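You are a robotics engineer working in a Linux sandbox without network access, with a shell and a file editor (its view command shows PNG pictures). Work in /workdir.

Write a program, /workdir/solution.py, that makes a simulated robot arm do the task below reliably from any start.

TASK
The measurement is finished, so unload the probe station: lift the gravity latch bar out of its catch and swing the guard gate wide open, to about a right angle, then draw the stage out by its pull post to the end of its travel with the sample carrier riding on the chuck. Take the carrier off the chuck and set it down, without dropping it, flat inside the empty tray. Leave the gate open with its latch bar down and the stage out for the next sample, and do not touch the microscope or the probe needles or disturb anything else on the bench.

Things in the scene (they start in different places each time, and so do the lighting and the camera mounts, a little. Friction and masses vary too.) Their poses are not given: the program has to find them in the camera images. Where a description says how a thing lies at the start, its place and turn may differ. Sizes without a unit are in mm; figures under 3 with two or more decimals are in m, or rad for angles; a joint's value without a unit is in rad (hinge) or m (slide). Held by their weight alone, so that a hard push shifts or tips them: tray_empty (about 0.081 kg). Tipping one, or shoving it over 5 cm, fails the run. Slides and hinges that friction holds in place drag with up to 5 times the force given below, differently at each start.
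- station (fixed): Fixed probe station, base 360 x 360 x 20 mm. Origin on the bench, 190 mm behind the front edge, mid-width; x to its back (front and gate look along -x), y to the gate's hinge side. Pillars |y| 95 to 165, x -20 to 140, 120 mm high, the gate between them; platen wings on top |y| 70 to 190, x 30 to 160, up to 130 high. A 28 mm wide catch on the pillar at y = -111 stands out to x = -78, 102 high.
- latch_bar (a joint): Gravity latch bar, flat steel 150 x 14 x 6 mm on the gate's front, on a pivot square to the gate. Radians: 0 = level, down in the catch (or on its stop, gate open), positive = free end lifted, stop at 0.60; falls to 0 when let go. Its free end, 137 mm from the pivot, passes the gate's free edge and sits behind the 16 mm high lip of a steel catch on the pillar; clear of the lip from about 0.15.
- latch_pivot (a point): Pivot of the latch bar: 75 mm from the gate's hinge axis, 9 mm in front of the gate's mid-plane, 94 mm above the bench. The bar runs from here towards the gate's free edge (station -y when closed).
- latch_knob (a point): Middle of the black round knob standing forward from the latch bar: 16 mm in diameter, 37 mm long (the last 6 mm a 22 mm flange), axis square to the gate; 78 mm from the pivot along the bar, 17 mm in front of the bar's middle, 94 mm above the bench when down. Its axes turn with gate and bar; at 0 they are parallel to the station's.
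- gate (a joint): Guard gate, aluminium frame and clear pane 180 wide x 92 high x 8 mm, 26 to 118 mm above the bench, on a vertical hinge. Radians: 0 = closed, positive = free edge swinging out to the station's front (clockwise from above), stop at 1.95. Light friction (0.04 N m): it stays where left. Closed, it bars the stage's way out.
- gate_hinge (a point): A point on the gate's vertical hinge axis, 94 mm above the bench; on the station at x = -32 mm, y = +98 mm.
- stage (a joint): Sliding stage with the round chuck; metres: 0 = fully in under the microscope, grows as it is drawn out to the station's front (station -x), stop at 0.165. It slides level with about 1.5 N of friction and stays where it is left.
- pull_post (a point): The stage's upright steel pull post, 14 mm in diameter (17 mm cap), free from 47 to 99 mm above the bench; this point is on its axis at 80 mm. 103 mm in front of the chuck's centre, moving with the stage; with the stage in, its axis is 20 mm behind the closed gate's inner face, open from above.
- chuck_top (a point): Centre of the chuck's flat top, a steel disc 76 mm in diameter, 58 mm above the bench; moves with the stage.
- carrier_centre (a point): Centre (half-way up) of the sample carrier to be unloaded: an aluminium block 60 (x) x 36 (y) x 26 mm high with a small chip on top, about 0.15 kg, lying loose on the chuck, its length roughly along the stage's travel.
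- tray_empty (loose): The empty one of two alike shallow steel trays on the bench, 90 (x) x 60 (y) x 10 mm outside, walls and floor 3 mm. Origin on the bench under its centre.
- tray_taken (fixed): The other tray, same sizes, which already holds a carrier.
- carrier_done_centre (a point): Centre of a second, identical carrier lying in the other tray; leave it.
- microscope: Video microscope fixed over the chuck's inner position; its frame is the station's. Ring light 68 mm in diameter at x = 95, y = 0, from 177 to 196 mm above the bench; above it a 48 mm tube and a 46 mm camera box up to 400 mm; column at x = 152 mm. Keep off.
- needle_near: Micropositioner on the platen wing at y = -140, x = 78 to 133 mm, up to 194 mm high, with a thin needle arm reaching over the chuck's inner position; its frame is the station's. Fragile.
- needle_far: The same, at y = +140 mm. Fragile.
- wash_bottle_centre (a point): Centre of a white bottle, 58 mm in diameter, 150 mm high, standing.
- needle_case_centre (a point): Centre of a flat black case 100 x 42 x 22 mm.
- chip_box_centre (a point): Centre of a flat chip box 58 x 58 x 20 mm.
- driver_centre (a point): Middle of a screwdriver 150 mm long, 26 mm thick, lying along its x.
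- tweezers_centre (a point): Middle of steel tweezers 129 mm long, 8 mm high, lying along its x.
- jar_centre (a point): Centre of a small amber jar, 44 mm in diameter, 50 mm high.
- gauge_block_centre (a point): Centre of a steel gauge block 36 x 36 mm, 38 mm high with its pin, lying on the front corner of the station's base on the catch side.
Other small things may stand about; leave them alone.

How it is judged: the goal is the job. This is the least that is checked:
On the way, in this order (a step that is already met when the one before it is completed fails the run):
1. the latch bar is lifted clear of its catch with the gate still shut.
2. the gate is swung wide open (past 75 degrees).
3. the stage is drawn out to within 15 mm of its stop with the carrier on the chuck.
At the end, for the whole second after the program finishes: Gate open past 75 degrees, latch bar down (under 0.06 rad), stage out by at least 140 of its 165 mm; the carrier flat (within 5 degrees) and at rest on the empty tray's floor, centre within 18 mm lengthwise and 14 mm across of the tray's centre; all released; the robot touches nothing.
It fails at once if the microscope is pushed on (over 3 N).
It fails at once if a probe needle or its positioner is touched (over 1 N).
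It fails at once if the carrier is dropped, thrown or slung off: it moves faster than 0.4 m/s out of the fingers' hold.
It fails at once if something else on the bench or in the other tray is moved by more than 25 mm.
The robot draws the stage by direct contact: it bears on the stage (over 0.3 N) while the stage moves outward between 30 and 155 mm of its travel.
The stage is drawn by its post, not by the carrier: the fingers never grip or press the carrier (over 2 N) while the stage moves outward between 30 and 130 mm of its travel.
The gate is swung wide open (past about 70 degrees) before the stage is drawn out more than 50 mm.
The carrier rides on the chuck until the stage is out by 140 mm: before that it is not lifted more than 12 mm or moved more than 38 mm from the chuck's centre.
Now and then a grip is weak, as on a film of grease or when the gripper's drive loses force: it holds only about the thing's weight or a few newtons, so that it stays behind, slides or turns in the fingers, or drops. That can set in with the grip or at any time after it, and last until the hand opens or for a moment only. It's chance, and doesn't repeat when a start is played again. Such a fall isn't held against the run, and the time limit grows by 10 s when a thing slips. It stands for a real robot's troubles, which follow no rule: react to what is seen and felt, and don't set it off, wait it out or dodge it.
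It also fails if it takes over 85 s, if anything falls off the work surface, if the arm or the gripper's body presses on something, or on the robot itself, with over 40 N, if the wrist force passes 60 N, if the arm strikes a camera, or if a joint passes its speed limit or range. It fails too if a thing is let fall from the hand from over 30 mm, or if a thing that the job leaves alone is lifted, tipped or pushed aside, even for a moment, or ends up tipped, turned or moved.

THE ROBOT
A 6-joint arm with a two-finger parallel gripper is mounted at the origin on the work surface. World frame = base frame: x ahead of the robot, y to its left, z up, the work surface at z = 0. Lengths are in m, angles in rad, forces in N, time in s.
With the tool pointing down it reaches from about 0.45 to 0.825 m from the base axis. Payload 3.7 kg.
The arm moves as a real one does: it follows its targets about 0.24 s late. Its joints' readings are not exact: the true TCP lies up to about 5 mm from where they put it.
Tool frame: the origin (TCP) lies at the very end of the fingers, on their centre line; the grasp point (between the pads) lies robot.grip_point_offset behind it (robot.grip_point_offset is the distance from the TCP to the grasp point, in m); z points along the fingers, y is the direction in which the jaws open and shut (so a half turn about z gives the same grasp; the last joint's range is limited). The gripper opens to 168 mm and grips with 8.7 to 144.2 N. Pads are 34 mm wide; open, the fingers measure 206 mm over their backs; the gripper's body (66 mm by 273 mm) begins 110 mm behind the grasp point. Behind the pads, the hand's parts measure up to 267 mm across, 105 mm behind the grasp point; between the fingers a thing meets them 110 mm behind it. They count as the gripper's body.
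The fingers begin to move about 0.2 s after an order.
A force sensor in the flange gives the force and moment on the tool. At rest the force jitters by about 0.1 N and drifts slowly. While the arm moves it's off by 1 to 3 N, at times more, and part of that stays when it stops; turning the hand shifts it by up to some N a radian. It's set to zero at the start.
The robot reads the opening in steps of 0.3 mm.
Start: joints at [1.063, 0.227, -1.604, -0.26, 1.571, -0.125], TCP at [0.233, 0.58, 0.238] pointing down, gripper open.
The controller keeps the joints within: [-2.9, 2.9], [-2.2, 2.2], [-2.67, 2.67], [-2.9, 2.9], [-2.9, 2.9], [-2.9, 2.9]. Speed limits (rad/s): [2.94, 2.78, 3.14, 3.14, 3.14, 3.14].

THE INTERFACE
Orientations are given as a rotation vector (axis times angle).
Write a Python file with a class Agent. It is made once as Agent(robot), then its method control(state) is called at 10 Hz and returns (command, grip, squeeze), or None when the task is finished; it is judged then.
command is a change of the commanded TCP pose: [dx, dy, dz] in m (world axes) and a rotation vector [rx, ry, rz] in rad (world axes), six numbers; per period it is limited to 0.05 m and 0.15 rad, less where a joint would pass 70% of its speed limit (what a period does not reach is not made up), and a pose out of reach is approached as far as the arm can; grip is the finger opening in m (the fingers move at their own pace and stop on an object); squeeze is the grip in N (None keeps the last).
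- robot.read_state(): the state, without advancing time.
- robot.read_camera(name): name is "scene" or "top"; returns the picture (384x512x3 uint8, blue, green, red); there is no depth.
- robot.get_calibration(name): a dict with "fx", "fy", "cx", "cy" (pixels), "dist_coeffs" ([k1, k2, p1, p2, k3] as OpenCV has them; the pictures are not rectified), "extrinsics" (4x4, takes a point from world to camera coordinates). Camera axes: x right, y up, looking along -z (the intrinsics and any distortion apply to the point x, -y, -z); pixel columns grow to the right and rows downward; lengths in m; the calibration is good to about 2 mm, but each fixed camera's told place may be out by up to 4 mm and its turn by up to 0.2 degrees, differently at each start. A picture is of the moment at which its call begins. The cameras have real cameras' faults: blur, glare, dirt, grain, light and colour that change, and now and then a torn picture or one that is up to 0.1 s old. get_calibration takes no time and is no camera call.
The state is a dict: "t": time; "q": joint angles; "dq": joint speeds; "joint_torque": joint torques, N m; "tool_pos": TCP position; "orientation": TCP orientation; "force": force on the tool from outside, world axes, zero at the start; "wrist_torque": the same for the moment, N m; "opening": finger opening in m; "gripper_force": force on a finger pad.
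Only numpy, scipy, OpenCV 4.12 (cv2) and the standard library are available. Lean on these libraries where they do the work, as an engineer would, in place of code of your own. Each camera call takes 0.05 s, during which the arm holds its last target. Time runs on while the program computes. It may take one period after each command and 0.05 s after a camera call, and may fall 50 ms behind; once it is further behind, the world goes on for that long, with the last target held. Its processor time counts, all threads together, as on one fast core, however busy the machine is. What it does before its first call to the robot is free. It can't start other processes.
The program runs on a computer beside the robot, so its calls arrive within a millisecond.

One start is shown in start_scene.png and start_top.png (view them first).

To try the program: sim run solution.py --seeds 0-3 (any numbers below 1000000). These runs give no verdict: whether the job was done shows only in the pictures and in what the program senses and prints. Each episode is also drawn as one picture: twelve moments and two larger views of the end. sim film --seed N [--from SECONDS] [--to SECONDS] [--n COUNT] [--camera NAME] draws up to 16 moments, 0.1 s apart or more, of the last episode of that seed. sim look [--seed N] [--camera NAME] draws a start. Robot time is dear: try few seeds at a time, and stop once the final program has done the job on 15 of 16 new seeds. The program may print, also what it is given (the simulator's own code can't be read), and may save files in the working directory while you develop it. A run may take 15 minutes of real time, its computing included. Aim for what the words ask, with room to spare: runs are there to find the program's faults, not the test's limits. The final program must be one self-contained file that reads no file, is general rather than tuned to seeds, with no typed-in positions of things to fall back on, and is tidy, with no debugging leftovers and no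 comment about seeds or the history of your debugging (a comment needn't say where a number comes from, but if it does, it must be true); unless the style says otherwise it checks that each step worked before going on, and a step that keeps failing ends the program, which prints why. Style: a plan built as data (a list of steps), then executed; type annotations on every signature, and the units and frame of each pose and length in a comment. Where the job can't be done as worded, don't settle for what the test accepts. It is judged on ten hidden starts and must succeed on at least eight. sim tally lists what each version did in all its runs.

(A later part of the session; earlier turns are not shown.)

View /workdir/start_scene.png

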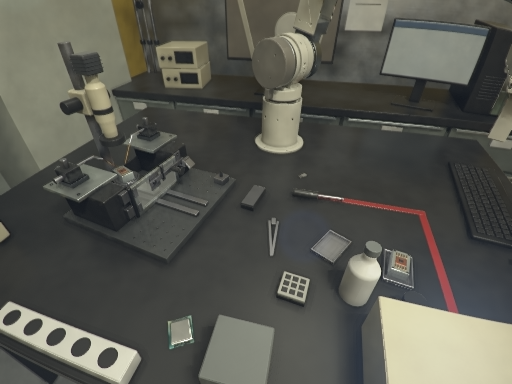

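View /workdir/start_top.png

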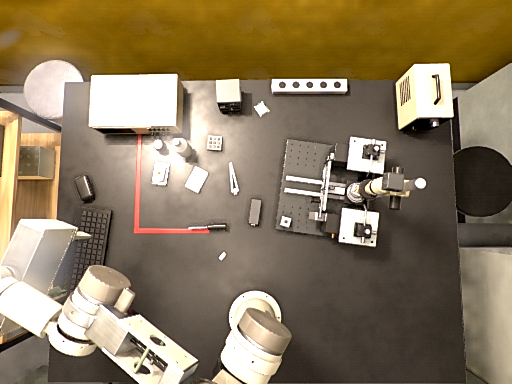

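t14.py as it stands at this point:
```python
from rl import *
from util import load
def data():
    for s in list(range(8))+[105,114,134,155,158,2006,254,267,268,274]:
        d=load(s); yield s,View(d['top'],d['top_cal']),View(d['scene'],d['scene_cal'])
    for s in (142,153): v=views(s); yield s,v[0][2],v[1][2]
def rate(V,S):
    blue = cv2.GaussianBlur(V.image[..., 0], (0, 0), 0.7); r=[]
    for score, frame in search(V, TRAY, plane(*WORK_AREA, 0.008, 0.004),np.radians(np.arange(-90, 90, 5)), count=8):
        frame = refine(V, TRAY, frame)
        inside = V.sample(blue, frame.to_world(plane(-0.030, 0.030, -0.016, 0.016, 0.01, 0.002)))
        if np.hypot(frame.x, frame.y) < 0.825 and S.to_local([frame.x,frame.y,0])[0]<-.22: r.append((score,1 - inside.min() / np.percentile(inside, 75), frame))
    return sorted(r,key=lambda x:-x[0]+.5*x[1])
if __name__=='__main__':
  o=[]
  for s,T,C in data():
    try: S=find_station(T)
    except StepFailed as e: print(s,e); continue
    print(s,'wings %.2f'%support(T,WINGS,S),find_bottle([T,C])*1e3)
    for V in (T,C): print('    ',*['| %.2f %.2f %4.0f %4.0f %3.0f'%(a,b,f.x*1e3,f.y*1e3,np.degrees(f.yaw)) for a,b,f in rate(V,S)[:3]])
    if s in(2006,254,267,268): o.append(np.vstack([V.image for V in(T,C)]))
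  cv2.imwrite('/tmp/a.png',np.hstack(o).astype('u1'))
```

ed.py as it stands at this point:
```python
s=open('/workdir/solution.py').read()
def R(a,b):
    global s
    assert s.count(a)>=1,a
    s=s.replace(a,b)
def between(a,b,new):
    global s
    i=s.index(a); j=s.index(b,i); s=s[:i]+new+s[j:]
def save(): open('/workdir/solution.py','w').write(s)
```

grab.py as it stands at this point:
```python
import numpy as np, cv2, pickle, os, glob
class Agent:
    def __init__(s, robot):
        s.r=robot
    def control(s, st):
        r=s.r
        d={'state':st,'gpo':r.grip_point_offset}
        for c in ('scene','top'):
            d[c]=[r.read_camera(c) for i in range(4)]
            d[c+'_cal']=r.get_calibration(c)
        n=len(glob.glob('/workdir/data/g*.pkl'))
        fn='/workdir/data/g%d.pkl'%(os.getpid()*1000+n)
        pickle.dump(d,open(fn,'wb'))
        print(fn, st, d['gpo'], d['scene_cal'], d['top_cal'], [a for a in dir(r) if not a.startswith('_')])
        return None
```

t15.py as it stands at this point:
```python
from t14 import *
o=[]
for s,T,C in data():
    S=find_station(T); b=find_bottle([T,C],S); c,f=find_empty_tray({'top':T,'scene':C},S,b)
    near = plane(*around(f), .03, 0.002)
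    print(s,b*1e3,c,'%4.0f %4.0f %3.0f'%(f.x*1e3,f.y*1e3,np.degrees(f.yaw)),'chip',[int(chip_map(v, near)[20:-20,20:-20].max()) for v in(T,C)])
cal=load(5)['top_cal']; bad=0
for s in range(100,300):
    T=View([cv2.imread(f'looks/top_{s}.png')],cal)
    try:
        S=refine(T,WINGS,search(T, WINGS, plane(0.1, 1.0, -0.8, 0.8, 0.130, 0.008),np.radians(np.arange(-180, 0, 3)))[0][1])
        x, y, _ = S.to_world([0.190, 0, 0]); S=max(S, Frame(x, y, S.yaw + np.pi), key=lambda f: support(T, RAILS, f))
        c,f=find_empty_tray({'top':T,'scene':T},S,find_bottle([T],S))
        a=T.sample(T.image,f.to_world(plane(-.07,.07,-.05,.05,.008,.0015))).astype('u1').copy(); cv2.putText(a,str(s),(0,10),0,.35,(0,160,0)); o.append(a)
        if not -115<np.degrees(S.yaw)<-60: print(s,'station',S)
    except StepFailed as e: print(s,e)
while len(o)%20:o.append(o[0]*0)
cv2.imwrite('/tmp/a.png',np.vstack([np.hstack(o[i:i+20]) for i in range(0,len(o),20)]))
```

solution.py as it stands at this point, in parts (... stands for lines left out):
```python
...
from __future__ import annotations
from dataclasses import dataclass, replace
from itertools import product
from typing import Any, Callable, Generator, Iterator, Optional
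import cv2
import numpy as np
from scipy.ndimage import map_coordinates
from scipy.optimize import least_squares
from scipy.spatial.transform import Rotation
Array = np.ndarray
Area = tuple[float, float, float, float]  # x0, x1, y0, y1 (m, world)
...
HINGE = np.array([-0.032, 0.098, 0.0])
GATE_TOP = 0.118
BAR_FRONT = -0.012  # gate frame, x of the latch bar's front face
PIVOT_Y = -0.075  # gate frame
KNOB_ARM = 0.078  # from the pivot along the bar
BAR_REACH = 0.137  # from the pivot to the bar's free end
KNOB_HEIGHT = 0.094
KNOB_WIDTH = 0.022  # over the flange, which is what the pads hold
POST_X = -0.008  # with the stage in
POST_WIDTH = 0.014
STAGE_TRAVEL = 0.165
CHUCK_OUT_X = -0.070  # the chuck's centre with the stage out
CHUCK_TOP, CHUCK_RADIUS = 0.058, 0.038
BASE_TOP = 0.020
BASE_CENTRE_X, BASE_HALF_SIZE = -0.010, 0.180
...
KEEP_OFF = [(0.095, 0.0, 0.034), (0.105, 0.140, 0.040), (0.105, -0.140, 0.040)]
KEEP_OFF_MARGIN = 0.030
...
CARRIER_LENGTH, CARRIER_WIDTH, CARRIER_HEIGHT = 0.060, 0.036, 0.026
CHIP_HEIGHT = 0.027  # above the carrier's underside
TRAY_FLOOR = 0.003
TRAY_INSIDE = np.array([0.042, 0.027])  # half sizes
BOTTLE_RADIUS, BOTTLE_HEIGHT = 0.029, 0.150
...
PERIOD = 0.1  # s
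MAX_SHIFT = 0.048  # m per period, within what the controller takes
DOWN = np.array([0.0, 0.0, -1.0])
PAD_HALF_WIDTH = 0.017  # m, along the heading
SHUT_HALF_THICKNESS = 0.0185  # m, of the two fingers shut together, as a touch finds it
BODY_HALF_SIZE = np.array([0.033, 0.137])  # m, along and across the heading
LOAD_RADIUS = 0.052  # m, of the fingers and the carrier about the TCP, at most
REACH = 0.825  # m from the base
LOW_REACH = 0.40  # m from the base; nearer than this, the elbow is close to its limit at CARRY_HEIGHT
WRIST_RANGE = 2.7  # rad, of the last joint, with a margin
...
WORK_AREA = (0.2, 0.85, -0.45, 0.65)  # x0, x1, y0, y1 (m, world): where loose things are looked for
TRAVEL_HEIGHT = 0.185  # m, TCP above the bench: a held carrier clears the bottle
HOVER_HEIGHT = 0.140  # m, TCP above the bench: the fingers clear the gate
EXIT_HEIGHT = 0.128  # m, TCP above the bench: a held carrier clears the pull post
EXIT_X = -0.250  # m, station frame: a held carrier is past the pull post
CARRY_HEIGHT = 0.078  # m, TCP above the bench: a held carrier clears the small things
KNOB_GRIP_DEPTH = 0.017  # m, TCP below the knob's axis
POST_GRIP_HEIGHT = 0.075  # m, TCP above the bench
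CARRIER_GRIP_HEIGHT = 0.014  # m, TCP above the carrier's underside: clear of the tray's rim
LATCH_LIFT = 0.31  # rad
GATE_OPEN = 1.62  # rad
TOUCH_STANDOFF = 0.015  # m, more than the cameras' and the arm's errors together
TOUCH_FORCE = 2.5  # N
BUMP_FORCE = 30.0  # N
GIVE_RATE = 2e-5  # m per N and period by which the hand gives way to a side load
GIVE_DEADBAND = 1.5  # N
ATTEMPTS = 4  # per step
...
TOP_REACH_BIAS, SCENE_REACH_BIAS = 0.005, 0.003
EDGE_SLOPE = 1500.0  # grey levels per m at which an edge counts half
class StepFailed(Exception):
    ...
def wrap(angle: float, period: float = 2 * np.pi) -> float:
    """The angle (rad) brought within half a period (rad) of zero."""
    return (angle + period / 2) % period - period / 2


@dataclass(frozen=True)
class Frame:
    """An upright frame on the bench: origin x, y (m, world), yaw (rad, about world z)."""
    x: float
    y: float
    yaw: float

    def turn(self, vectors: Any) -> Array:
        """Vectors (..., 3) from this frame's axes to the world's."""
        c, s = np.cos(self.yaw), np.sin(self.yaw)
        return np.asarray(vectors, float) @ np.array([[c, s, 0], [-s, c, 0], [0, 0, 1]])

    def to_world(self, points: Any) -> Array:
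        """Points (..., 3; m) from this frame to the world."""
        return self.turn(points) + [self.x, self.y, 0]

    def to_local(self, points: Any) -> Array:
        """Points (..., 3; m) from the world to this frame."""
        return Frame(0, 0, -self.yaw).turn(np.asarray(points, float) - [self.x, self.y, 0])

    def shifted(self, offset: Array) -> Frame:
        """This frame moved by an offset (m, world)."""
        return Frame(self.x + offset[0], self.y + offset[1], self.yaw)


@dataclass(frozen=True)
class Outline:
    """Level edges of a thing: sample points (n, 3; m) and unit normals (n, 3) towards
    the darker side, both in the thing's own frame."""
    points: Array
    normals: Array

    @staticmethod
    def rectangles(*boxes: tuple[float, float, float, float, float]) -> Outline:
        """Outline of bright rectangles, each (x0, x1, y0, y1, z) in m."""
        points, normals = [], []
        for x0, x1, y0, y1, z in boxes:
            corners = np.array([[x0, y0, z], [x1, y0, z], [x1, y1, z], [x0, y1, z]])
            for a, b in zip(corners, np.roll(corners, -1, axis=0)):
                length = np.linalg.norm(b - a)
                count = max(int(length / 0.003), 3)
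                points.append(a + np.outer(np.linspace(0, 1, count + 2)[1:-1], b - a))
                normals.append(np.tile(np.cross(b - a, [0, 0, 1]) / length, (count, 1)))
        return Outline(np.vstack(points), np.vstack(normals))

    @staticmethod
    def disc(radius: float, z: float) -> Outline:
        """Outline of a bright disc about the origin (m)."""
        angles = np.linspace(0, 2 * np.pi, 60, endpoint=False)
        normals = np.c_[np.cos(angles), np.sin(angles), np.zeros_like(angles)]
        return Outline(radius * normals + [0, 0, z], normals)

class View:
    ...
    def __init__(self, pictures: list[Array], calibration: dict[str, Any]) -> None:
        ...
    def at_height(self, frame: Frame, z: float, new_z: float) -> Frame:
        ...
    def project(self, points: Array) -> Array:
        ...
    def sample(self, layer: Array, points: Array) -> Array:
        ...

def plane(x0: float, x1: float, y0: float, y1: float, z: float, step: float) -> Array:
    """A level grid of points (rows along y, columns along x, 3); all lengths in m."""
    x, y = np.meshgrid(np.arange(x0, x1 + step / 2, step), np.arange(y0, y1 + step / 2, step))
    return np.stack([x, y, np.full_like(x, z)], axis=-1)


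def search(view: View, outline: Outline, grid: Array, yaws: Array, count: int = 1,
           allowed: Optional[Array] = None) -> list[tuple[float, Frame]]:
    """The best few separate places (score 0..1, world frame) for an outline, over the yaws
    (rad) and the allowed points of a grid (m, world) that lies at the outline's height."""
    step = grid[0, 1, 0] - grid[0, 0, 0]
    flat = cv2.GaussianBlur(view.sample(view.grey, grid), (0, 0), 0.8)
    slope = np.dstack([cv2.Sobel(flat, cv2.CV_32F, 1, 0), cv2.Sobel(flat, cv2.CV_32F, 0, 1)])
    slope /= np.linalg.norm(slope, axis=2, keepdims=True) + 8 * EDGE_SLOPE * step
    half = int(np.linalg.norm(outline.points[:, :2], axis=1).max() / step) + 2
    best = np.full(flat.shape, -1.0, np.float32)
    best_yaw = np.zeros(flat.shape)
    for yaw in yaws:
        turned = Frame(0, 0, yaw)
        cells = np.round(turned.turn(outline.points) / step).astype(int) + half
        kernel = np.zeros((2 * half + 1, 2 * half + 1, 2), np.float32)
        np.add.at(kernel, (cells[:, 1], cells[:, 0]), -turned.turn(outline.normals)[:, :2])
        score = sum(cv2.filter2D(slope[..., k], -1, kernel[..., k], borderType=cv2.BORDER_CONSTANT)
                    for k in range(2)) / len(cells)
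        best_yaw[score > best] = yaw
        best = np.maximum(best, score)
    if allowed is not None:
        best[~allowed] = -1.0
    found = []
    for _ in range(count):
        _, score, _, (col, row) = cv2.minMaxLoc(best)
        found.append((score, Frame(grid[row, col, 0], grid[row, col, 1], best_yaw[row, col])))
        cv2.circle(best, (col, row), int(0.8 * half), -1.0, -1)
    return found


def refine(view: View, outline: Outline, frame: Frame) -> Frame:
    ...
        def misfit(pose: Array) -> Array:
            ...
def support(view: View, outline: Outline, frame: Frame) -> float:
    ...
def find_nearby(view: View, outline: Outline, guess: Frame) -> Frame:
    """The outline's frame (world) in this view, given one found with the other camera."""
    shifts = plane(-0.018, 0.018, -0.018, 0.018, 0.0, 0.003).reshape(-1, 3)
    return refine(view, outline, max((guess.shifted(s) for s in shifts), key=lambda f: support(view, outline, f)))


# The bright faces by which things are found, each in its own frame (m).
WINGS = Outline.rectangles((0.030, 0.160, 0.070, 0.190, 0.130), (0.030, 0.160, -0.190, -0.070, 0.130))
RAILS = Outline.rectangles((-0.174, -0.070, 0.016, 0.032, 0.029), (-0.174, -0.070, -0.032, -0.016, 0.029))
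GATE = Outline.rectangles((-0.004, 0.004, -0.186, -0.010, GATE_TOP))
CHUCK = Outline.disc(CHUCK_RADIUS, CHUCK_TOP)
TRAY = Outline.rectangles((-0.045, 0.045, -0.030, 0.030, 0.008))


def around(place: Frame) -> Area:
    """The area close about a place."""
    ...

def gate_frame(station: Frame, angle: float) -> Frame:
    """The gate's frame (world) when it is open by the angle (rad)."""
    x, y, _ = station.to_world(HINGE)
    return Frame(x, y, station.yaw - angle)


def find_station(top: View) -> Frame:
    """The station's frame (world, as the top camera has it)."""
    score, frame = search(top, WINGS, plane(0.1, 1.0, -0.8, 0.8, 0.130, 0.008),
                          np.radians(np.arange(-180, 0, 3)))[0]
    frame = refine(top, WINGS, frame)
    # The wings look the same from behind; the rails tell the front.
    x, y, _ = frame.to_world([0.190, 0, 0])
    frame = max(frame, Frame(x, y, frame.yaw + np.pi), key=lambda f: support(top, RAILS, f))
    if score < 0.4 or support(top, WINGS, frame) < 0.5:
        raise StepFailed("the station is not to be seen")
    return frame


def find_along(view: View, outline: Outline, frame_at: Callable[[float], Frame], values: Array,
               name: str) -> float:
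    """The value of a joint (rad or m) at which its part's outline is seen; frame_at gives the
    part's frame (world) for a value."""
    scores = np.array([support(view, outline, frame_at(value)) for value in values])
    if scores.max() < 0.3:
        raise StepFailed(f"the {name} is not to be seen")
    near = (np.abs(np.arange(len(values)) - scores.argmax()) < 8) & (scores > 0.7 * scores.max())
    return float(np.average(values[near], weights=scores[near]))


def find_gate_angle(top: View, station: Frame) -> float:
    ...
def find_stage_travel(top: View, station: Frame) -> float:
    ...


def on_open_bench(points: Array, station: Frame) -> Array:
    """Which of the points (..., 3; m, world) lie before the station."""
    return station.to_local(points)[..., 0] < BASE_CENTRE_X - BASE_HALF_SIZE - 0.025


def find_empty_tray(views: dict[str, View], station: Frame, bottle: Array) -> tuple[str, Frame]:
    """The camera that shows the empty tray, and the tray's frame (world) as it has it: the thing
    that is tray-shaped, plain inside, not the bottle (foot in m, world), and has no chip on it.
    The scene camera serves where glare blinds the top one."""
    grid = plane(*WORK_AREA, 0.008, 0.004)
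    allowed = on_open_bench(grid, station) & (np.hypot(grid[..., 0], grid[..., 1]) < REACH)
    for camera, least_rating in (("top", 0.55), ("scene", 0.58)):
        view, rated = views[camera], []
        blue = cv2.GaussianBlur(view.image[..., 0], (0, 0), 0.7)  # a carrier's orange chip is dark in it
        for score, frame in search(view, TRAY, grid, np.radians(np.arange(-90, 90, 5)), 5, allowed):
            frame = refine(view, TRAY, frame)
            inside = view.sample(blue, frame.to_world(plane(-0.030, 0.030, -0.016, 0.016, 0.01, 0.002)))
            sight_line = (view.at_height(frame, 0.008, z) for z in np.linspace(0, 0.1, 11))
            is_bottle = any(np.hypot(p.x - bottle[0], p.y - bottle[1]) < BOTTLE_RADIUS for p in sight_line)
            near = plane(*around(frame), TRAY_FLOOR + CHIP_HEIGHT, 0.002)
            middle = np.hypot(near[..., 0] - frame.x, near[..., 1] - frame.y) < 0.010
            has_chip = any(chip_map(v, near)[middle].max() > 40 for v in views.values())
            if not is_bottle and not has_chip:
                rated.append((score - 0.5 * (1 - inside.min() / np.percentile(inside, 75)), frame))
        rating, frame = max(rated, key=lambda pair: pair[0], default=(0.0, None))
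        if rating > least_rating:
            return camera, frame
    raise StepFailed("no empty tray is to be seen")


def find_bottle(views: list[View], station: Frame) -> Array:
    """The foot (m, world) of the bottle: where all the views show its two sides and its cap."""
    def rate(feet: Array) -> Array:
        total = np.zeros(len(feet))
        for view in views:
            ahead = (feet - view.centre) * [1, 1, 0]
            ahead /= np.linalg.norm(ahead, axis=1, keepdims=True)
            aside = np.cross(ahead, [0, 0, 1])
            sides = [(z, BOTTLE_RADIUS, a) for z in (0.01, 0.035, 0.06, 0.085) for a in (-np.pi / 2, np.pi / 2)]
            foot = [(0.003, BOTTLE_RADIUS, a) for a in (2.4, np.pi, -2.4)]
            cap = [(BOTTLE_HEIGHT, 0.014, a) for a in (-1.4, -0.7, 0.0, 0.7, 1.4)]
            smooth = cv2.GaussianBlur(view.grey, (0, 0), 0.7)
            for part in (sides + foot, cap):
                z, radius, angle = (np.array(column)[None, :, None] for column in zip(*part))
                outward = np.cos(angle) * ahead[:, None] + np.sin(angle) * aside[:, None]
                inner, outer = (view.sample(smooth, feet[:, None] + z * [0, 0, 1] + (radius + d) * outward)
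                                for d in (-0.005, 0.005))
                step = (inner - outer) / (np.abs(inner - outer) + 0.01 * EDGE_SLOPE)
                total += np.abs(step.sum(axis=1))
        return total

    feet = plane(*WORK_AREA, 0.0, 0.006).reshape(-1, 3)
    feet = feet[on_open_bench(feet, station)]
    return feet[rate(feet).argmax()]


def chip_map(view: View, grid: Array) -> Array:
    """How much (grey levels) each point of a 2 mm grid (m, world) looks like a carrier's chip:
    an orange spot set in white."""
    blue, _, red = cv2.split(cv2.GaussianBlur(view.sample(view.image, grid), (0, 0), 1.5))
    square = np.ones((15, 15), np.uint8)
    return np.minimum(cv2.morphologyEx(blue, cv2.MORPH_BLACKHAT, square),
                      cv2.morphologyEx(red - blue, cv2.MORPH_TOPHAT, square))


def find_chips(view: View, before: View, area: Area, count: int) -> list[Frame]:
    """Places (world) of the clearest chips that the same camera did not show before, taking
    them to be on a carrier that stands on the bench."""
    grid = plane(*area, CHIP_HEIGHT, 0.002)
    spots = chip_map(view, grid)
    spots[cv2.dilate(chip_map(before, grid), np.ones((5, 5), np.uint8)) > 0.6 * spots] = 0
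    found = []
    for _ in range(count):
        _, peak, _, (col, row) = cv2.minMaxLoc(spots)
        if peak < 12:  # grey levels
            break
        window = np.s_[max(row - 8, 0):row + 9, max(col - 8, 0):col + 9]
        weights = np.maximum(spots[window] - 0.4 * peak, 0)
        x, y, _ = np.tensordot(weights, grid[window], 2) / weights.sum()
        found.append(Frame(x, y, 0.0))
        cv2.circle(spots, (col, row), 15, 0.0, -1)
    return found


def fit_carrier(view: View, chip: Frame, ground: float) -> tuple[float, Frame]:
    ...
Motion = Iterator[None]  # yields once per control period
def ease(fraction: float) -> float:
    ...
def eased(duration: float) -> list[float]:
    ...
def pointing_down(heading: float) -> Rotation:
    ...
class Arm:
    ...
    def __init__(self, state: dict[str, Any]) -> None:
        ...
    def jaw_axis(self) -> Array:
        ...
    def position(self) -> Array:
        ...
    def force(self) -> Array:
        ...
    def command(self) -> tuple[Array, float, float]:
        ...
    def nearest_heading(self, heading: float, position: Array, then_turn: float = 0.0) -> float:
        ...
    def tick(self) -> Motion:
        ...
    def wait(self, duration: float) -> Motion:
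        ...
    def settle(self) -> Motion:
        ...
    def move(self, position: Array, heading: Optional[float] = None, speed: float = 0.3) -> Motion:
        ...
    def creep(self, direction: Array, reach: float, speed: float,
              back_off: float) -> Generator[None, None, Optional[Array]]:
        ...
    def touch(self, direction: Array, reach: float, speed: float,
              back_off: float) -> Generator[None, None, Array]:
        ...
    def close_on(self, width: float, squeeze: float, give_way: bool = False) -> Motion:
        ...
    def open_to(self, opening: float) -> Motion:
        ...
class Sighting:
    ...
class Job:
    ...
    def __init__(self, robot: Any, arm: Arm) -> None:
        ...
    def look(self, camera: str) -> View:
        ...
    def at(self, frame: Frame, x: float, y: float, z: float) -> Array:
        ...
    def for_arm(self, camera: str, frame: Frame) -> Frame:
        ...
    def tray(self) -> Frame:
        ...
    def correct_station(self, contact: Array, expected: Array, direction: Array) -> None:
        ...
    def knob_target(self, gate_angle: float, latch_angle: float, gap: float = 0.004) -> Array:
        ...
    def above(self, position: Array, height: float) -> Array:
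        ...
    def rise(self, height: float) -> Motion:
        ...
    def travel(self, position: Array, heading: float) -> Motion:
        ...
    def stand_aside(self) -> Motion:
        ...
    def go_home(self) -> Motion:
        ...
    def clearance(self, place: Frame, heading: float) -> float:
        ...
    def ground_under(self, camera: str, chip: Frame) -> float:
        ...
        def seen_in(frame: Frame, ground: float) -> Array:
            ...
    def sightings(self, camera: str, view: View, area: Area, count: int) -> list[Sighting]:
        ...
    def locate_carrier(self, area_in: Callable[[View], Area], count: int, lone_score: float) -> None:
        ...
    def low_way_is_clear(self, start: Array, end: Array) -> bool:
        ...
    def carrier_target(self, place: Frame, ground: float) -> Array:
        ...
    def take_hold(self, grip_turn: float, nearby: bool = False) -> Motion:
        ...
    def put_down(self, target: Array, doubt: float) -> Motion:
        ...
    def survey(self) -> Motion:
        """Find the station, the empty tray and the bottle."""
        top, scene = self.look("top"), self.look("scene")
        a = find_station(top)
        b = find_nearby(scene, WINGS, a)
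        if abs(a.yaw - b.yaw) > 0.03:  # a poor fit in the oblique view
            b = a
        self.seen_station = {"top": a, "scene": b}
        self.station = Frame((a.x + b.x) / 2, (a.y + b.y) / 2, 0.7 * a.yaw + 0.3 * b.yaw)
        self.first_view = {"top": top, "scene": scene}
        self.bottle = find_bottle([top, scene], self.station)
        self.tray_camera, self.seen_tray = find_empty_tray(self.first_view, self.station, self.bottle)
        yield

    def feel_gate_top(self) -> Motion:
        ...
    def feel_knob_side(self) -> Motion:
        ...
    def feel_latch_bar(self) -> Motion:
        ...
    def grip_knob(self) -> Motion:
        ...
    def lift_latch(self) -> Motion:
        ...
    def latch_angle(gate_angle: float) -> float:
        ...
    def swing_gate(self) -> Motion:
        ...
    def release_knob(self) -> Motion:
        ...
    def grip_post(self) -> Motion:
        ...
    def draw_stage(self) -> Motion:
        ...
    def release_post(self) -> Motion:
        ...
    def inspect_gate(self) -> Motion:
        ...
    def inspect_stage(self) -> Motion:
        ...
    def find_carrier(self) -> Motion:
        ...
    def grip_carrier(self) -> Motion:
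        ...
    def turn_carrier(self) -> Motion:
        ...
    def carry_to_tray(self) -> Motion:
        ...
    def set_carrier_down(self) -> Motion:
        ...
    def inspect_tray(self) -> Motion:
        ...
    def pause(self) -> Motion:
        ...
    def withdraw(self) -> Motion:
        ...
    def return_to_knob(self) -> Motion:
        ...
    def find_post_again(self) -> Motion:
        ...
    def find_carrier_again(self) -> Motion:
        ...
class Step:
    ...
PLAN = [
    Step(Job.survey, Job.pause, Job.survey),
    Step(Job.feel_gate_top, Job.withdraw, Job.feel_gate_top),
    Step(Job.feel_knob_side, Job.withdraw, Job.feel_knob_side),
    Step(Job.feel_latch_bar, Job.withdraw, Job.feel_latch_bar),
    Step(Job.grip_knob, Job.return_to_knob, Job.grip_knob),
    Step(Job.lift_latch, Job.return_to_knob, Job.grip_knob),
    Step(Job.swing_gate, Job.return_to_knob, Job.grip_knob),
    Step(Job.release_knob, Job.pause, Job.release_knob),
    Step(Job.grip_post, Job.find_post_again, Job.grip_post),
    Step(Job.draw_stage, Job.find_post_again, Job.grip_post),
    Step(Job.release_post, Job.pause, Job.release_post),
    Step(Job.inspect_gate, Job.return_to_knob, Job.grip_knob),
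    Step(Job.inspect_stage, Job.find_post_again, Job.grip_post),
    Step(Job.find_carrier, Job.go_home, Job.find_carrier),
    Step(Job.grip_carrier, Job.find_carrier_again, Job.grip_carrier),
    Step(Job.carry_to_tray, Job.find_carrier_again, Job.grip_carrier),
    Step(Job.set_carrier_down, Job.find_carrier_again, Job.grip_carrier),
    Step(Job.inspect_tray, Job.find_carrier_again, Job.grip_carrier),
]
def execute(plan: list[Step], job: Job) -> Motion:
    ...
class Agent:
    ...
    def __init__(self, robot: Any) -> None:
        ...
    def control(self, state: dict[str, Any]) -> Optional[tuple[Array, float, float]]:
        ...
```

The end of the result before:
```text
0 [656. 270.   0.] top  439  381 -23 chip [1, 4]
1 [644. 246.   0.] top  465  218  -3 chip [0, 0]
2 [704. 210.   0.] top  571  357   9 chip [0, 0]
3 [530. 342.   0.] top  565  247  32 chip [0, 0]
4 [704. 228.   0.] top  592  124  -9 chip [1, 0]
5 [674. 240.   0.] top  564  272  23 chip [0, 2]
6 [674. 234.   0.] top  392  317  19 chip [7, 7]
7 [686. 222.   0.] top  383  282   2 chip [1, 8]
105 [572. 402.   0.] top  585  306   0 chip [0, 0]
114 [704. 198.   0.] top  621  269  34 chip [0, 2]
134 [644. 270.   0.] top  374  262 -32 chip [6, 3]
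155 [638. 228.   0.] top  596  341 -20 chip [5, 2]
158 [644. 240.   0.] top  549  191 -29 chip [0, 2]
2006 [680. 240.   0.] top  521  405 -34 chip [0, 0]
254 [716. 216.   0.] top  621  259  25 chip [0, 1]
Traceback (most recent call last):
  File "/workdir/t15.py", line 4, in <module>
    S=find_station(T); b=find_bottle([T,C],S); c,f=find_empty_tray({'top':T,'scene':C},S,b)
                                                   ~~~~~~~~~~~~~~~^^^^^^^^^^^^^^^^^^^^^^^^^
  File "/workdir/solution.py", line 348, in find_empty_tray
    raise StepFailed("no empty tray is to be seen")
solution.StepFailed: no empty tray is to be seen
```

```bash
cd /workdir; cat > t16.py <<'E'
from t14 import *
D={s:(T,C) for s,T,C in data()}
for s in (267,268):
    T,C=D[s]; S=find_station(T); print(s,S,'both',find_bottle([T,C],S)*1e3,'scene',find_bottle([C],S)*1e3,'top',find_bottle([T],S)*1e3)
T,C=D[267]; cv2.imwrite('/tmp/a.png',C.sample(C.image,plane(*WORK_AREA,0,.0015)).astype('u1'))
E
python3 t16.py
```

View /tmp/a.png

```text
267 Frame(x=np.float64(0.4616309981186691), y=np.float64(-0.18877806306556652), yaw=np.float64(-1.7605536388200629)) both [686. 120.   0.] scene [662. 390.   0.] top [368. 186.   0.]
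268 Frame(x=np.float64(0.5457012352899199), y=np.float64(-0.22237575563186837), yaw=np.float64(-1.446770194274219)) both [674. 240.   0.] scene [674. 240.   0.] top [416.  72.   0.]
```

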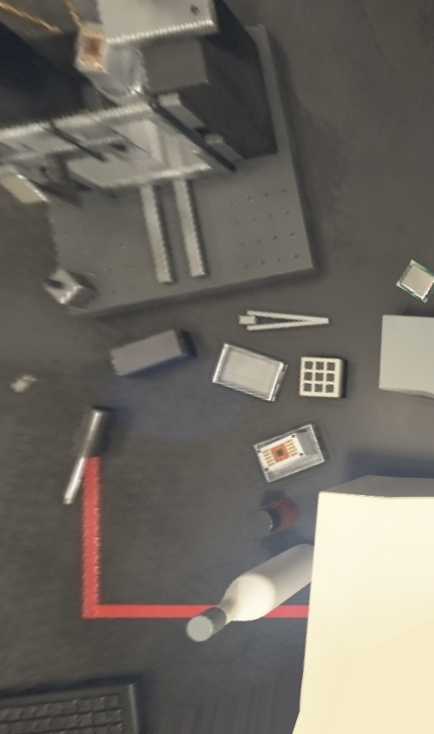

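```bash
cd /workdir; python3 - <<'E'
from ed import *
between("def find_bottle","def chip_map",'''def find_bottle(views: list[View], station: Frame) -> Array:
    """The foot (m, world) of the bottle: where the views best show its two sides and its cap."""
    # Points of its silhouette as height (m), radius (m) and angle (rad) from the line of sight.
    body = [(z, BOTTLE_RADIUS, a) for z in (0.01, 0.035, 0.06, 0.085) for a in (-np.pi / 2, np.pi / 2)]
    body += [(0.003, BOTTLE_RADIUS, a) for a in (2.4, np.pi, -2.4)]
    cap = [(BOTTLE_HEIGHT, 0.014, a) for a in (-1.4, -0.7, 0.0, 0.7, 1.4)]
    feet = plane(*WORK_AREA, 0.0, 0.006).reshape(-1, 3)
    feet = feet[on_open_bench(feet, station)]

    def rate(view: View, part: list[tuple[float, float, float]]) -> Array:
        ahead = (feet - view.centre) * [1, 1, 0]
        ahead /= np.linalg.norm(ahead, axis=1, keepdims=True)
        z, radius, angle = (np.array(column)[None, :, None] for column in zip(*part))
        outward = np.cos(angle) * ahead[:, None] + np.sin(angle) * np.cross(ahead, [0, 0, 1])[:, None]
        smooth = cv2.GaussianBlur(view.grey, (0, 0), 0.7)
        inner, outer = (view.sample(smooth, feet[:, None] + z * [0, 0, 1] + (radius + d) * outward)
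                        for d in (-0.005, 0.005))
        return np.abs(((inner - outer) / (np.abs(inner - outer) + 0.01 * EDGE_SLOPE)).sum(axis=1))

    # Squared, so that one clear view outweighs two vague ones.
    return feet[sum((rate(view, body) + rate(view, cap)) ** 2 for view in views).argmax()]


''')
save()
E
rm /tmp/a.png; python3 t15.py
```

View /tmp/a.png

```text
0 [656. 270.   0.] top  439  381 -23 chip [1, 4]
1 [644. 246.   0.] top  465  218  -3 chip [0, 0]
2 [704. 210.   0.] top  571  357   9 chip [0, 0]
3 [530. 342.   0.] top  565  247  32 chip [0, 0]
4 [704. 228.   0.] top  592  124  -9 chip [1, 0]
5 [674. 240.   0.] top  564  272  23 chip [0, 2]
6 [668. 234.   0.] top  392  317  19 chip [7, 7]
7 [686. 222.   0.] top  383  282   2 chip [1, 8]
105 [566. 402.   0.] top  585  306   0 chip [0, 0]
114 [704. 198.   0.] top  621  269  34 chip [0, 2]
134 [644. 270.   0.] top  374  262 -32 chip [6, 3]
155 [638. 228.   0.] top  596  341 -20 chip [5, 2]
158 [644. 240.   0.] top  549  191 -29 chip [0, 2]
2006 [686. 240.   0.] top  521  405 -34 chip [0, 0]
254 [716. 216.   0.] top  621  259  25 chip [0, 1]
267 [662. 390.   0.] scene  578  109  19 chip [0, 2]
268 [674. 240.   0.] scene  538  347  -2 chip [0, 1]
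274 [662. 228.   0.] top  400  358  34 chip [1, 2]
142 [716. 234.   0.] top  439  245 -16 chip [2, 9]
153 [686. 216.   0.] top  394  366  22 chip [3, 15]
115 no empty tray is to be seen
143 no empty tray is to be seen
176 no empty tray is to be seen
181 no empty tray is to be seen
213 no empty tray is to be seen
218 no empty tray is to be seen
226 no empty tray is to be seen
Traceback (most recent call last):
  File "/workdir/t15.py", line 13, in <module>
    c,f=find_empty_tray({'top':T,'scene':T},S,find_bottle([T],S))
                                              ~~~~~~~~~~~^^^^^^^
  File "/workdir/solution.py", line 371, in find_bottle
    return feet[sum((rate(view, body) + rate(view, cap)) ** 2 for view in views).argmax()]
                ~~~^^^^^^^^^^^^^^^^^^^^^^^^^^^^^^^^^^^^^^^^^^^^^^^^^^^^^^^^^^^^^
  File "/workdir/solution.py", line 371, in <genexpr>
    return feet[sum((rate(view, body) + rate(view, cap)) ** 2 for view in views).argmax()]
                     ~~~~^^^^^^^^^^^^
  File "/workdir/solution.py", line 366, in rate
    inner, outer = (view.sample(smooth, feet[:, None] + z * [0, 0, 1] + (radius + d) * outward)
    ^^^^^^^^^^^^
  File "/workdir/solution.py", line 366, in <genexpr>
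    inner, outer = (view.sample(smooth, feet[:, None] + z * [0, 0, 1] + (radius + d) * outward)
                    ~~~~~~~~~~~^^^^^^^^^^^^^^^^^^^^^^^^^^^^^^^^^^^^^^^^^^^^^^^^^^^^^^^^^^^^^^^^
  File "/workdir/solution.py", line 187, in sample
    return cv2.remap(layer, pixels, None, cv2.INTER_LINEAR, borderMode=cv2.BORDER_REPLICATE)
           ~~~~~~~~~^^^^^^^^^^^^^^^^^^^^^^^^^^^^^^^^^^^^^^^^^^^^^^^^^^^^^^^^^^^^^^^^^^^^^^^^
cv2.error: OpenCV(4.12.0) /io/opencv/modules/imgproc/src/imgwarp.cpp:1703: error: (-215:Assertion failed) !_map1.empty() in function 'remap'
```

```text
The path /tmp/a.png does not exist. Please provide a valid path.
```

```bash
cd /workdir; python3 - <<'E'
from ed import *
R("station: Frame, bottle: Array) -> tuple[str, Frame]:","station: Frame) -> tuple[str, Frame]:")
R("that is tray-shaped, plain inside, not the bottle (foot in m, world), and has no chip on it.\n    The scene camera serves where glare blinds the top one.","that is tray-shaped, plain inside, and has no chip on it in either view. The scene camera\n    serves where glare blinds the top one.")
between("            sight_line =","            near =","")
R("if not is_bottle and not has_chip:","if not has_chip:")
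R('("scene", 0.58)','("scene", 0.6)')
R('''station: Frame) -> Array:
    """The foot (m, world) of the bottle: where the views best show its two sides and its cap."""''','''station: Frame, tray: Frame) -> Array:
    """The foot (m, world) of the bottle: where, off the station and the tray (world frames),
    the views best show its two sides and its cap."""''')
R("feet[on_open_bench(feet, station)]","feet[on_open_bench(feet, station) & (np.hypot(feet[:, 0] - tray.x, feet[:, 1] - tray.y) > 0.05)]")
between("        self.bottle = find_bottle","        yield\n",'''        self.tray_camera, self.seen_tray = find_empty_tray(self.first_view, self.station)
        self.bottle = find_bottle([top, scene], self.station, self.seen_tray)
''')
save()
E
cat > t15.py <<'E'
from t14 import *
o=[]
for s,T,C in data():
    S=find_station(T); c,f=find_empty_tray({'top':T,'scene':C},S); b=find_bottle([T,C],S,f)
    print(s,b[:2]*1e3,c,'%4.0f %4.0f %3.0f'%(f.x*1e3,f.y*1e3,np.degrees(f.yaw)),end='; ')
print(); cal=load(5)['top_cal']
for s in range(100,300):
    T=View([cv2.imread(f'looks/top_{s}.png')],cal)
    try:
        sc,S=search(T, WINGS, plane(0.1, 1.0, -0.8, 0.8, 0.130, 0.008),np.radians(np.arange(-180, 0, 3)))[0]; S=refine(T,WINGS,S)
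        x, y, _ = S.to_world([0.190, 0, 0]); S=max(S, Frame(x, y, S.yaw + np.pi), key=lambda f: support(T, RAILS, f))
        if not -115<np.degrees(S.yaw)<-60 or sc<.5 or support(T,WINGS,S)<.5: print(s,'station %.2f %.2f'%(sc,support(T,WINGS,S)),round(S.x,2),round(S.y,2),round(np.degrees(S.yaw)))
        c,f=find_empty_tray({'top':T,'scene':T},S)
        a=T.sample(T.image,f.to_world(plane(-.07,.07,-.05,.05,.008,.0015))).astype('u1').copy(); cv2.putText(a,str(s),(0,10),0,.35,(0,160,0)); o.append(a)
    except StepFailed as e: print(s,e)
while len(o)%20:o.append(o[0]*0)
cv2.imwrite('/tmp/a.png',np.vstack([np.hstack(o[i:i+20]) for i in range(0,len(o),20)]))
E
python3 t15.py
```

View /tmp/a.png

```text
0 [656. 270.] top  439  381 -23; 1 [644. 246.] top  465  218  -3; 2 [704. 210.] top  571  357   9; 3 [530. 342.] top  565  247  32; 4 [704. 228.] top  592  124  -9; 5 [674. 240.] top  564  272  23; 6 [668. 234.] top  392  317  19; 7 [686. 222.] top  383  282   2; 105 [566. 402.] top  585  306   0; 114 [704. 198.] top  621  269  34; 134 [644. 270.] top  374  262 -32; 155 [638. 228.] top  596  341 -20; 158 [644. 240.] top  549  191 -29; 2006 [686. 240.] top  521  405 -34; 254 [716. 216.] top  621  259  25; 267 [662. 390.] scene  578  109  19; 268 [674. 240.] scene  538  347  -2; 274 [662. 228.] top  400  358  34; 142 [716. 234.] top  439  245 -16; 153 [686. 216.] top  394  366  22; 
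102 station 0.49 0.61 0.44 -0.31 -91
110 station 0.42 0.46 0.54 -0.3 -87
143 station 0.65 0.48 0.42 -0.32 -81
167 station 0.44 0.50 0.46 -0.31 -97
170 station 0.35 0.54 0.41 -0.35 -72
173 station 0.49 0.61 0.39 -0.37 -87
192 station 0.48 0.52 0.42 -0.32 -100
193 station 0.46 0.63 0.46 -0.3 -100
228 station 0.42 0.58 0.41 -0.5 87
228 no empty tray is to be seen
237 station 0.45 0.47 0.52 -0.28 -79
239 station 0.35 0.40 0.33 -0.35 90
239 no empty tray is to be seen
243 station 0.45 0.35 0.66 -0.48 12
243 no empty tray is to be seen
267 no empty tray is to be seen
268 no empty tray is to be seen
297 station 0.35 0.25 0.54 -0.24 -103
```

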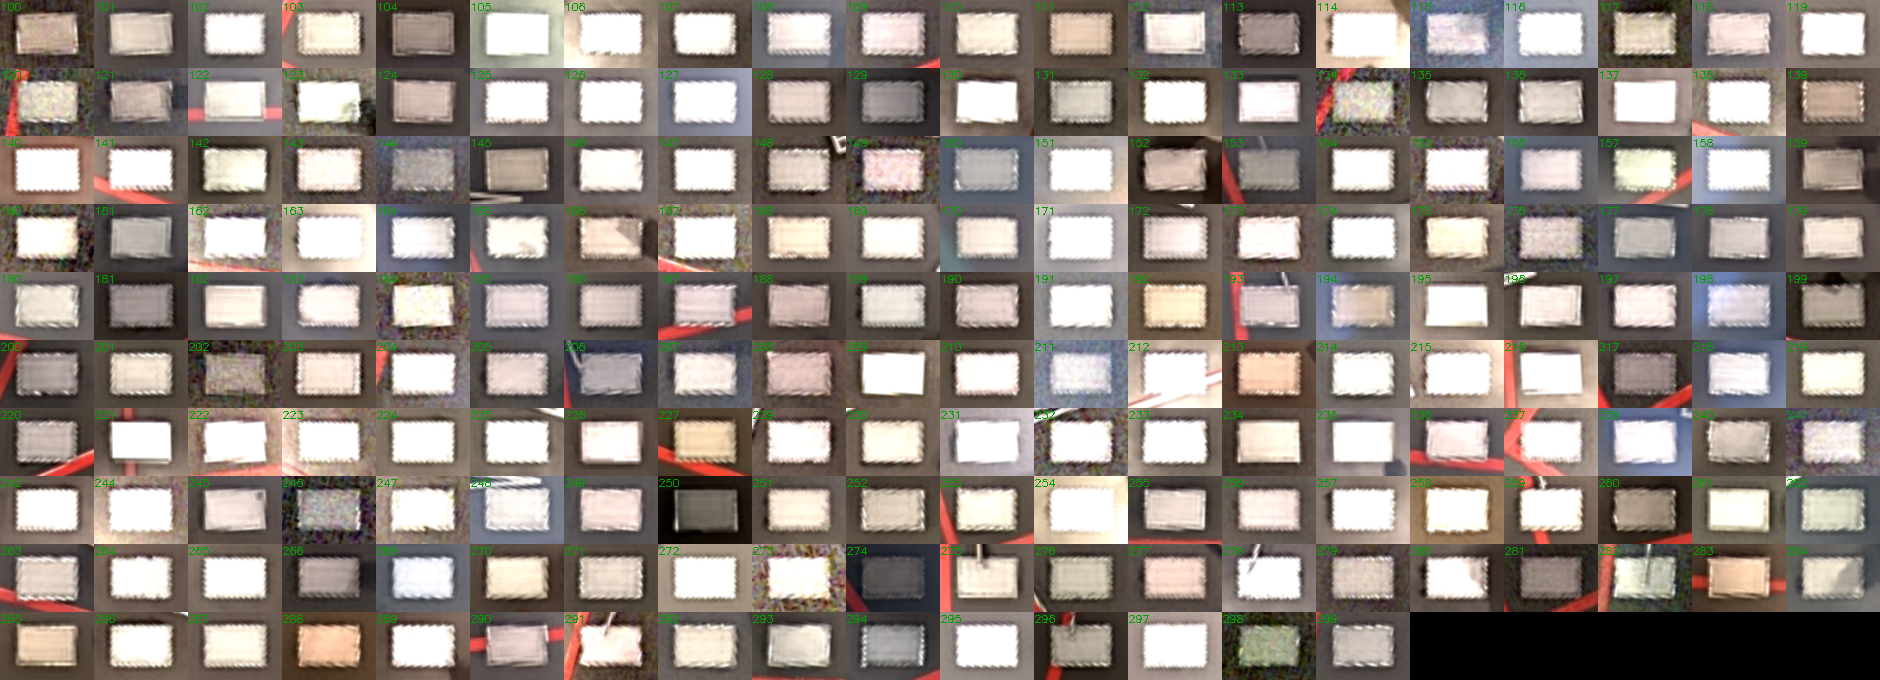

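```bash
cd /workdir; python3 -c "
import cv2,numpy as np
o=[cv2.resize(cv2.imread(f'looks/top_{s}.png')[100:290,240:450],None,fx=1.8,fy=1.8,interpolation=cv2.INTER_CUBIC) for s in (110,167,170,192,228,237,239,243,297,143)]
o+=[cv2.resize(cv2.imread(f'looks/top_{s}.png')[165:260,120:225],(378,342),interpolation=cv2.INTER_CUBIC) for s in (275,278,282,291,296)]
cv2.imwrite('/tmp/a.png',np.vstack([np.hstack(o[i:i+5]) for i in (0,5,10)]))"
```

View /tmp/a.png

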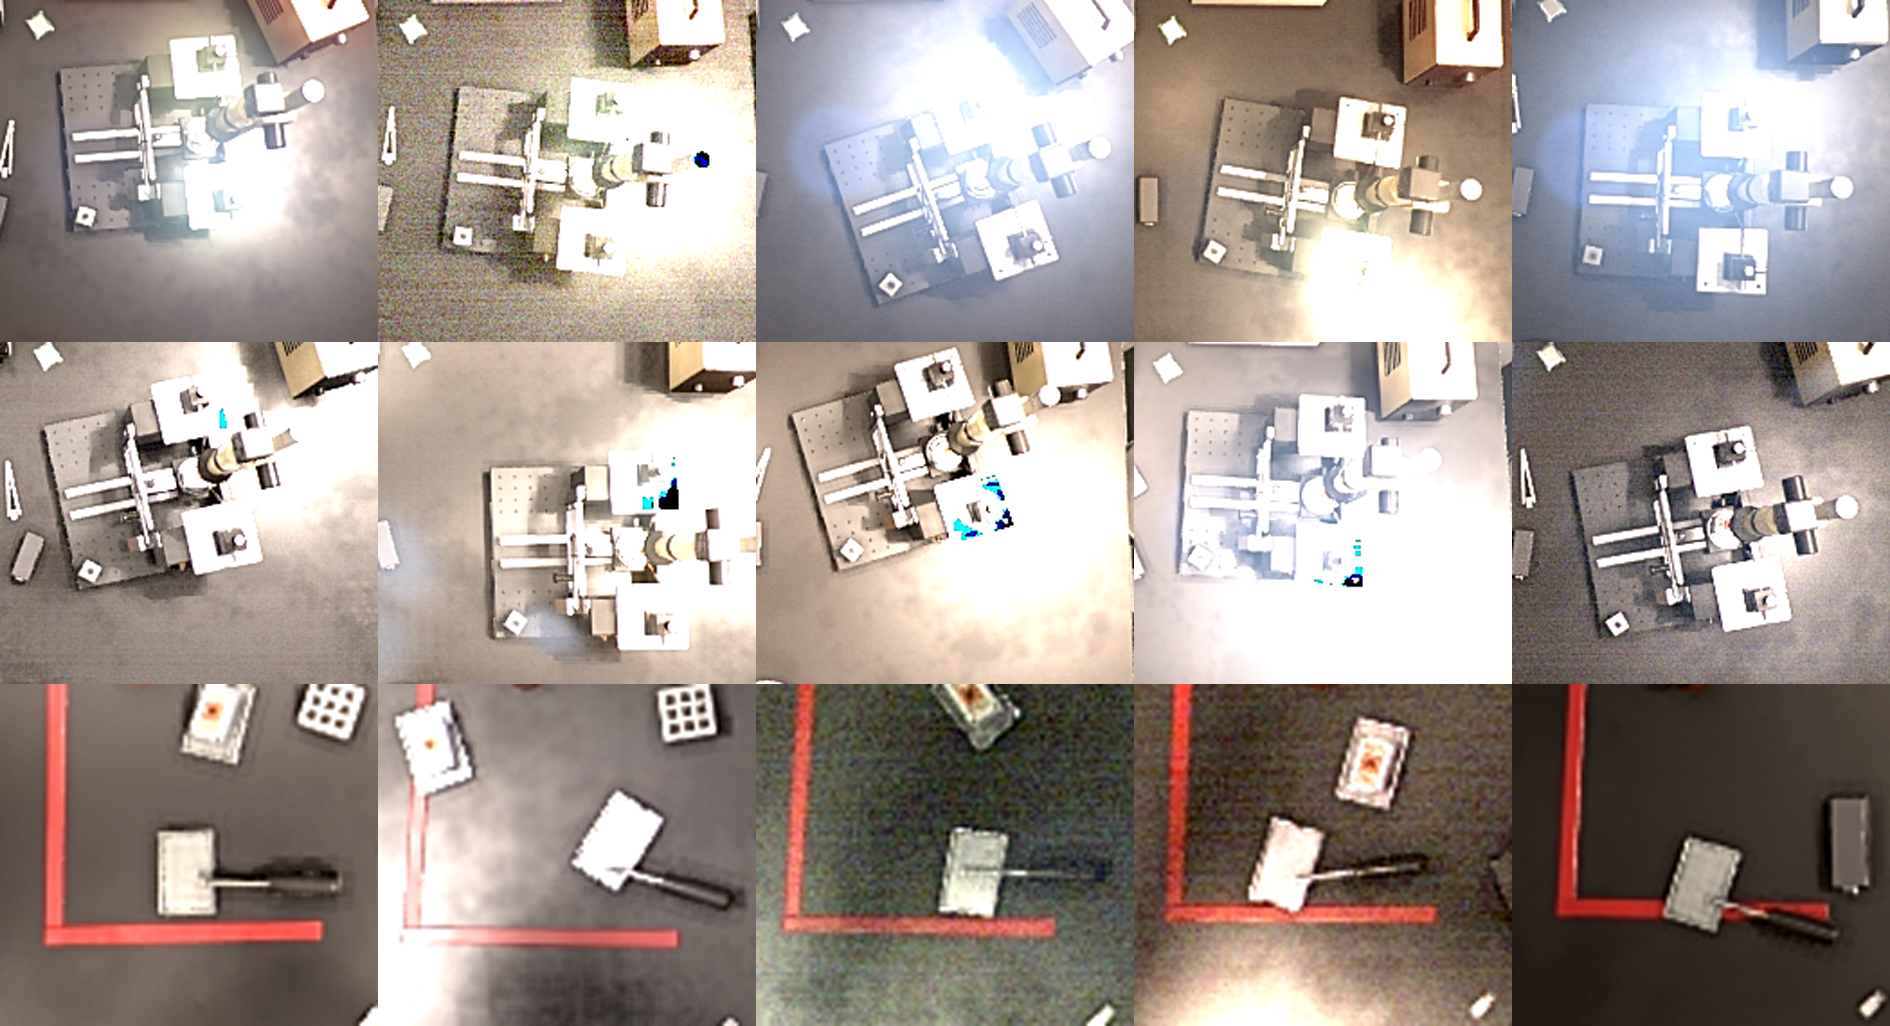

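```bash
cd /workdir; for s in 110 170 228 239 243 297; do sim run grab.py --seeds $s >/dev/null; mv data/g*.pkl data/s$s.pkl; done; cp solution.py old.py
python3 - <<'E'
from ed import *
between("def search(","    found = []\n    for _ in range(count):\n        _, score",'''def search(view: View, outlines: list[Outline], grid: Array, yaws: Array, count: int = 1,
           allowed: Optional[Array] = None) -> list[tuple[float, Frame]]:
    """The best few separate places (score 0..1, world frame) for a thing, over the yaws (rad) and
    the allowed points of a grid (m, world). Each of its outlines lies at one height."""
    step = grid[0, 1, 0] - grid[0, 0, 0]
    half = int(max(np.linalg.norm(o.points[:, :2], axis=1).max() for o in outlines) / step) + 2
    scores = np.zeros((len(yaws),) + grid.shape[:2], np.float32)
    for outline in outlines:
        flat = view.sample(view.grey, grid * [1, 1, 0] + [0, 0, outline.points[0, 2]])
        flat = cv2.GaussianBlur(flat, (0, 0), 0.8)
        slope = np.dstack([cv2.Sobel(flat, cv2.CV_32F, 1, 0), cv2.Sobel(flat, cv2.CV_32F, 0, 1)])
        slope /= np.linalg.norm(slope, axis=2, keepdims=True) + 8 * EDGE_SLOPE * step
        for score, yaw in zip(scores, yaws):
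            turned = Frame(0, 0, yaw)
            cells = np.round(turned.turn(outline.points) / step).astype(int) + half
            kernel = np.zeros((2 * half + 1, 2 * half + 1, 2), np.float32)
            np.add.at(kernel, (cells[:, 1], cells[:, 0]), -turned.turn(outline.normals)[:, :2])
            kernel /= len(cells) * len(outlines)
            for k in range(2):
                score += cv2.filter2D(slope[..., k], -1, kernel[..., k], borderType=cv2.BORDER_CONSTANT)
    best, best_yaw = scores.max(axis=0), yaws[scores.argmax(axis=0)]
    if allowed is not None:
        best[~allowed] = -1.0
''')
R("search(view, TRAY,","search(view, [TRAY],")
R('''    @staticmethod
    def disc''','''    def __add__(self, other: Outline) -> Outline:
        return Outline(np.vstack([self.points, other.points]), np.vstack([self.normals, other.normals]))

    @staticmethod
    def disc''')
R("GATE = Outline","STATION = WINGS + RAILS\nGATE = Outline")
R("given one found with the other camera","given a guess that is within 18 mm")
between("def find_station","def find_along",'''def find_station(top: View) -> Frame:
    """The station's frame (world, as the top camera has it)."""
    _, guess = search(top, [WINGS, RAILS], plane(0.0, 1.0, -0.8, 0.8, 0.0, 0.008),
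                      np.radians(np.arange(-180, 180, 4)))[0]
    frame = refine(top, STATION, find_nearby(top, STATION, guess))
    if support(top, STATION, frame) < 0.35:
        raise StepFailed("the station is not to be seen")
    return frame


''')
R("find_nearby(scene, WINGS, a)","find_nearby(scene, STATION, a)")
save()
E
cat > t17.py <<'E'
from t14 import *
import old,time
def more():
    yield from data()
    for s in (110,170,228,239,243,297):
        d=load(s); yield s,View(d['top'],d['top_cal']),View(d['scene'],d['scene_cal'])
o=[]
for s,T,C in more():
    t=time.process_time(); a=find_station(T); t=time.process_time()-t; b=find_nearby(C,STATION,a)
    try: a0=old.find_station(T); b0=find_nearby(C,WINGS,a0)
    except Exception: a0=b0=Frame(np.nan,np.nan,np.nan)
    D=lambda p,q:np.array([(p.x-q.x)*1e3,(p.y-q.y)*1e3,np.degrees(p.yaw-q.yaw)])
    print(s,'%.1fs sup %.2f %.2f'%(t,support(T,STATION,a),support(C,STATION,b)),'top-old',D(a,a0),'scene-old',D(b,b0),'top-scene',D(a,b))
cal=load(5)['top_cal']
for s in range(100,300):
    T=View([cv2.imread(f'looks/top_{s}.png')],cal)
    try:
        S=find_station(T)
        if not -110<np.degrees(S.yaw)<-65 or support(T,STATION,S)<.5: print(s,'%.2f'%support(T,STATION,S),round(S.x,2),round(S.y,2),round(np.degrees(S.yaw)))
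    except StepFailed as e: print(s,e)
E
OMP_NUM_THREADS=1 python3 t17.py
```

```text
0 0.7s sup 0.90 0.66 top-old [ 0. -0. -0.] scene-old [-0.8 -0.2  0.3] top-scene [ 8.3  2.1 -0.5]
1 0.7s sup 0.92 0.52 top-old [ 0.1  0.1 -0. ] scene-old [-7.2 -2.9  0.2] top-scene [-6.3  2.9 -0.2]
2 0.7s sup 0.90 0.65 top-old [ 0.1  0.1 -0. ] scene-old [-1.  -0.2  0.3] top-scene [ 1.  -9.4 -0.6]
3 0.7s sup 0.92 0.62 top-old [ 0.2  0.  -0.1] scene-old [-0.9 -0.4  0.1] top-scene [-1.  -5.2 -0.2]
4 0.7s sup 0.92 0.71 top-old [-0. -0.  0.] scene-old [-1.5 -0.8  0.6] top-scene [-2.5 -1.1 -0.6]
5 0.7s sup 0.87 0.72 top-old [ 0. -0. -0.] scene-old [ 0.1 -0.2 -0. ] top-scene [-3.4 -0.8 -0.6]
6 0.7s sup 0.91 0.76 top-old [-0.4 -0.1  0.1] scene-old [-1.  -1.2  0.5] top-scene [-3.2 -3.  -0. ]
7 0.7s sup 0.92 0.64 top-old [ 0.4 -0.1 -0.1] scene-old [-1.  -0.5  0.3] top-scene [ 0.  -4.  -0.1]
105 0.6s sup 0.93 0.56 top-old [ 0.3 -0.  -0.1] scene-old [-1.1 -0.1  0.2] top-scene [10.5 14.  -0.4]
114 0.6s sup 0.93 0.57 top-old [ 0.1  0.1 -0. ] scene-old [-2.  -0.7  0.3] top-scene [-0.9 -6.  -0.2]
134 0.7s sup 0.77 0.63 top-old [-0.6 -0.1  0.2] scene-old [-0.4 -0.3  0.1] top-scene [-0.7 -6.4 -0.4]
155 0.6s sup 0.82 0.63 top-old [0.  0.1 0. ] scene-old [-0.6 -0.2  0. ] top-scene [-2.8  0.4 -0.2]
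158 0.7s sup 0.91 0.54 top-old [-0.1  0.   0. ] scene-old [-1.5 -0.6  0.3] top-scene [-1.5 -3.8 -0.5]
2006 0.6s sup 0.92 0.60 top-old [ 0.1 -0.  -0. ] scene-old [-0.5 -0.2  0.1] top-scene [ 3.9  0.6 -0.3]
254 0.6s sup 0.90 0.67 top-old [ 0.4 -0.1 -0.2] scene-old [-0.9 -0.6  0.4] top-scene [ 4.9 -4.7 -0.2]
267 0.7s sup 0.84 0.60 top-old [ 1.   0.2 -0.2] scene-old [-1.3 -0.3  0.4] top-scene [-10.1  -2.5  -0.1]
268 0.6s sup 0.91 0.67 top-old [ 0.2  0.  -0.1] scene-old [-0.6 -0.3  0.2] top-scene [-1.1 -1.4 -0.1]
274 0.7s sup 0.91 0.56 top-old [ 0.3  0.1 -0.1] scene-old [ 0.3  0.1 -0. ] top-scene [-1.5 -4.5  0.3]
142 0.7s sup 0.93 0.56 top-old [ 0.1  0.1 -0. ] scene-old [-2.  -1.   0.2] top-scene [-2.1  6.5 -0.2]
153 0.7s sup 0.92 0.67 top-old [-0.2 -0.   0.1] scene-old [-1.3 -0.7  0.2] top-scene [-4.7  0.4 -0.6]
110 0.7s sup 0.65 0.60 top-old [nan nan nan] scene-old [nan nan nan] top-scene [-10.4  -8.5   0.4]
170 0.7s sup 0.63 0.55 top-old [nan nan nan] scene-old [nan nan nan] top-scene [-5.7  2.4 -0.3]
228 0.7s sup 0.75 0.57 top-old [ 0.8 -0.5 -0.3] scene-old [-1.4 -0.2  0.4] top-scene [-3.8 -0.9 -0.3]
239 0.7s sup 0.37 0.56 top-old [nan nan nan] scene-old [nan nan nan] top-scene [-4.1 -6.3 -0.4]
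243 0.7s sup 0.64 0.58 top-old [nan nan nan] scene-old [nan nan nan] top-scene [-4.7  4.  -0.2]
297 0.7s sup 0.61 0.70 top-old [-1.3  0.1  0.2] scene-old [-0.1 -0.2  0. ] top-scene [-5.6  0.2  0.1]
239 0.49 0.39 -0.4 -91
297 0.40 0.51 -0.26 -94
```

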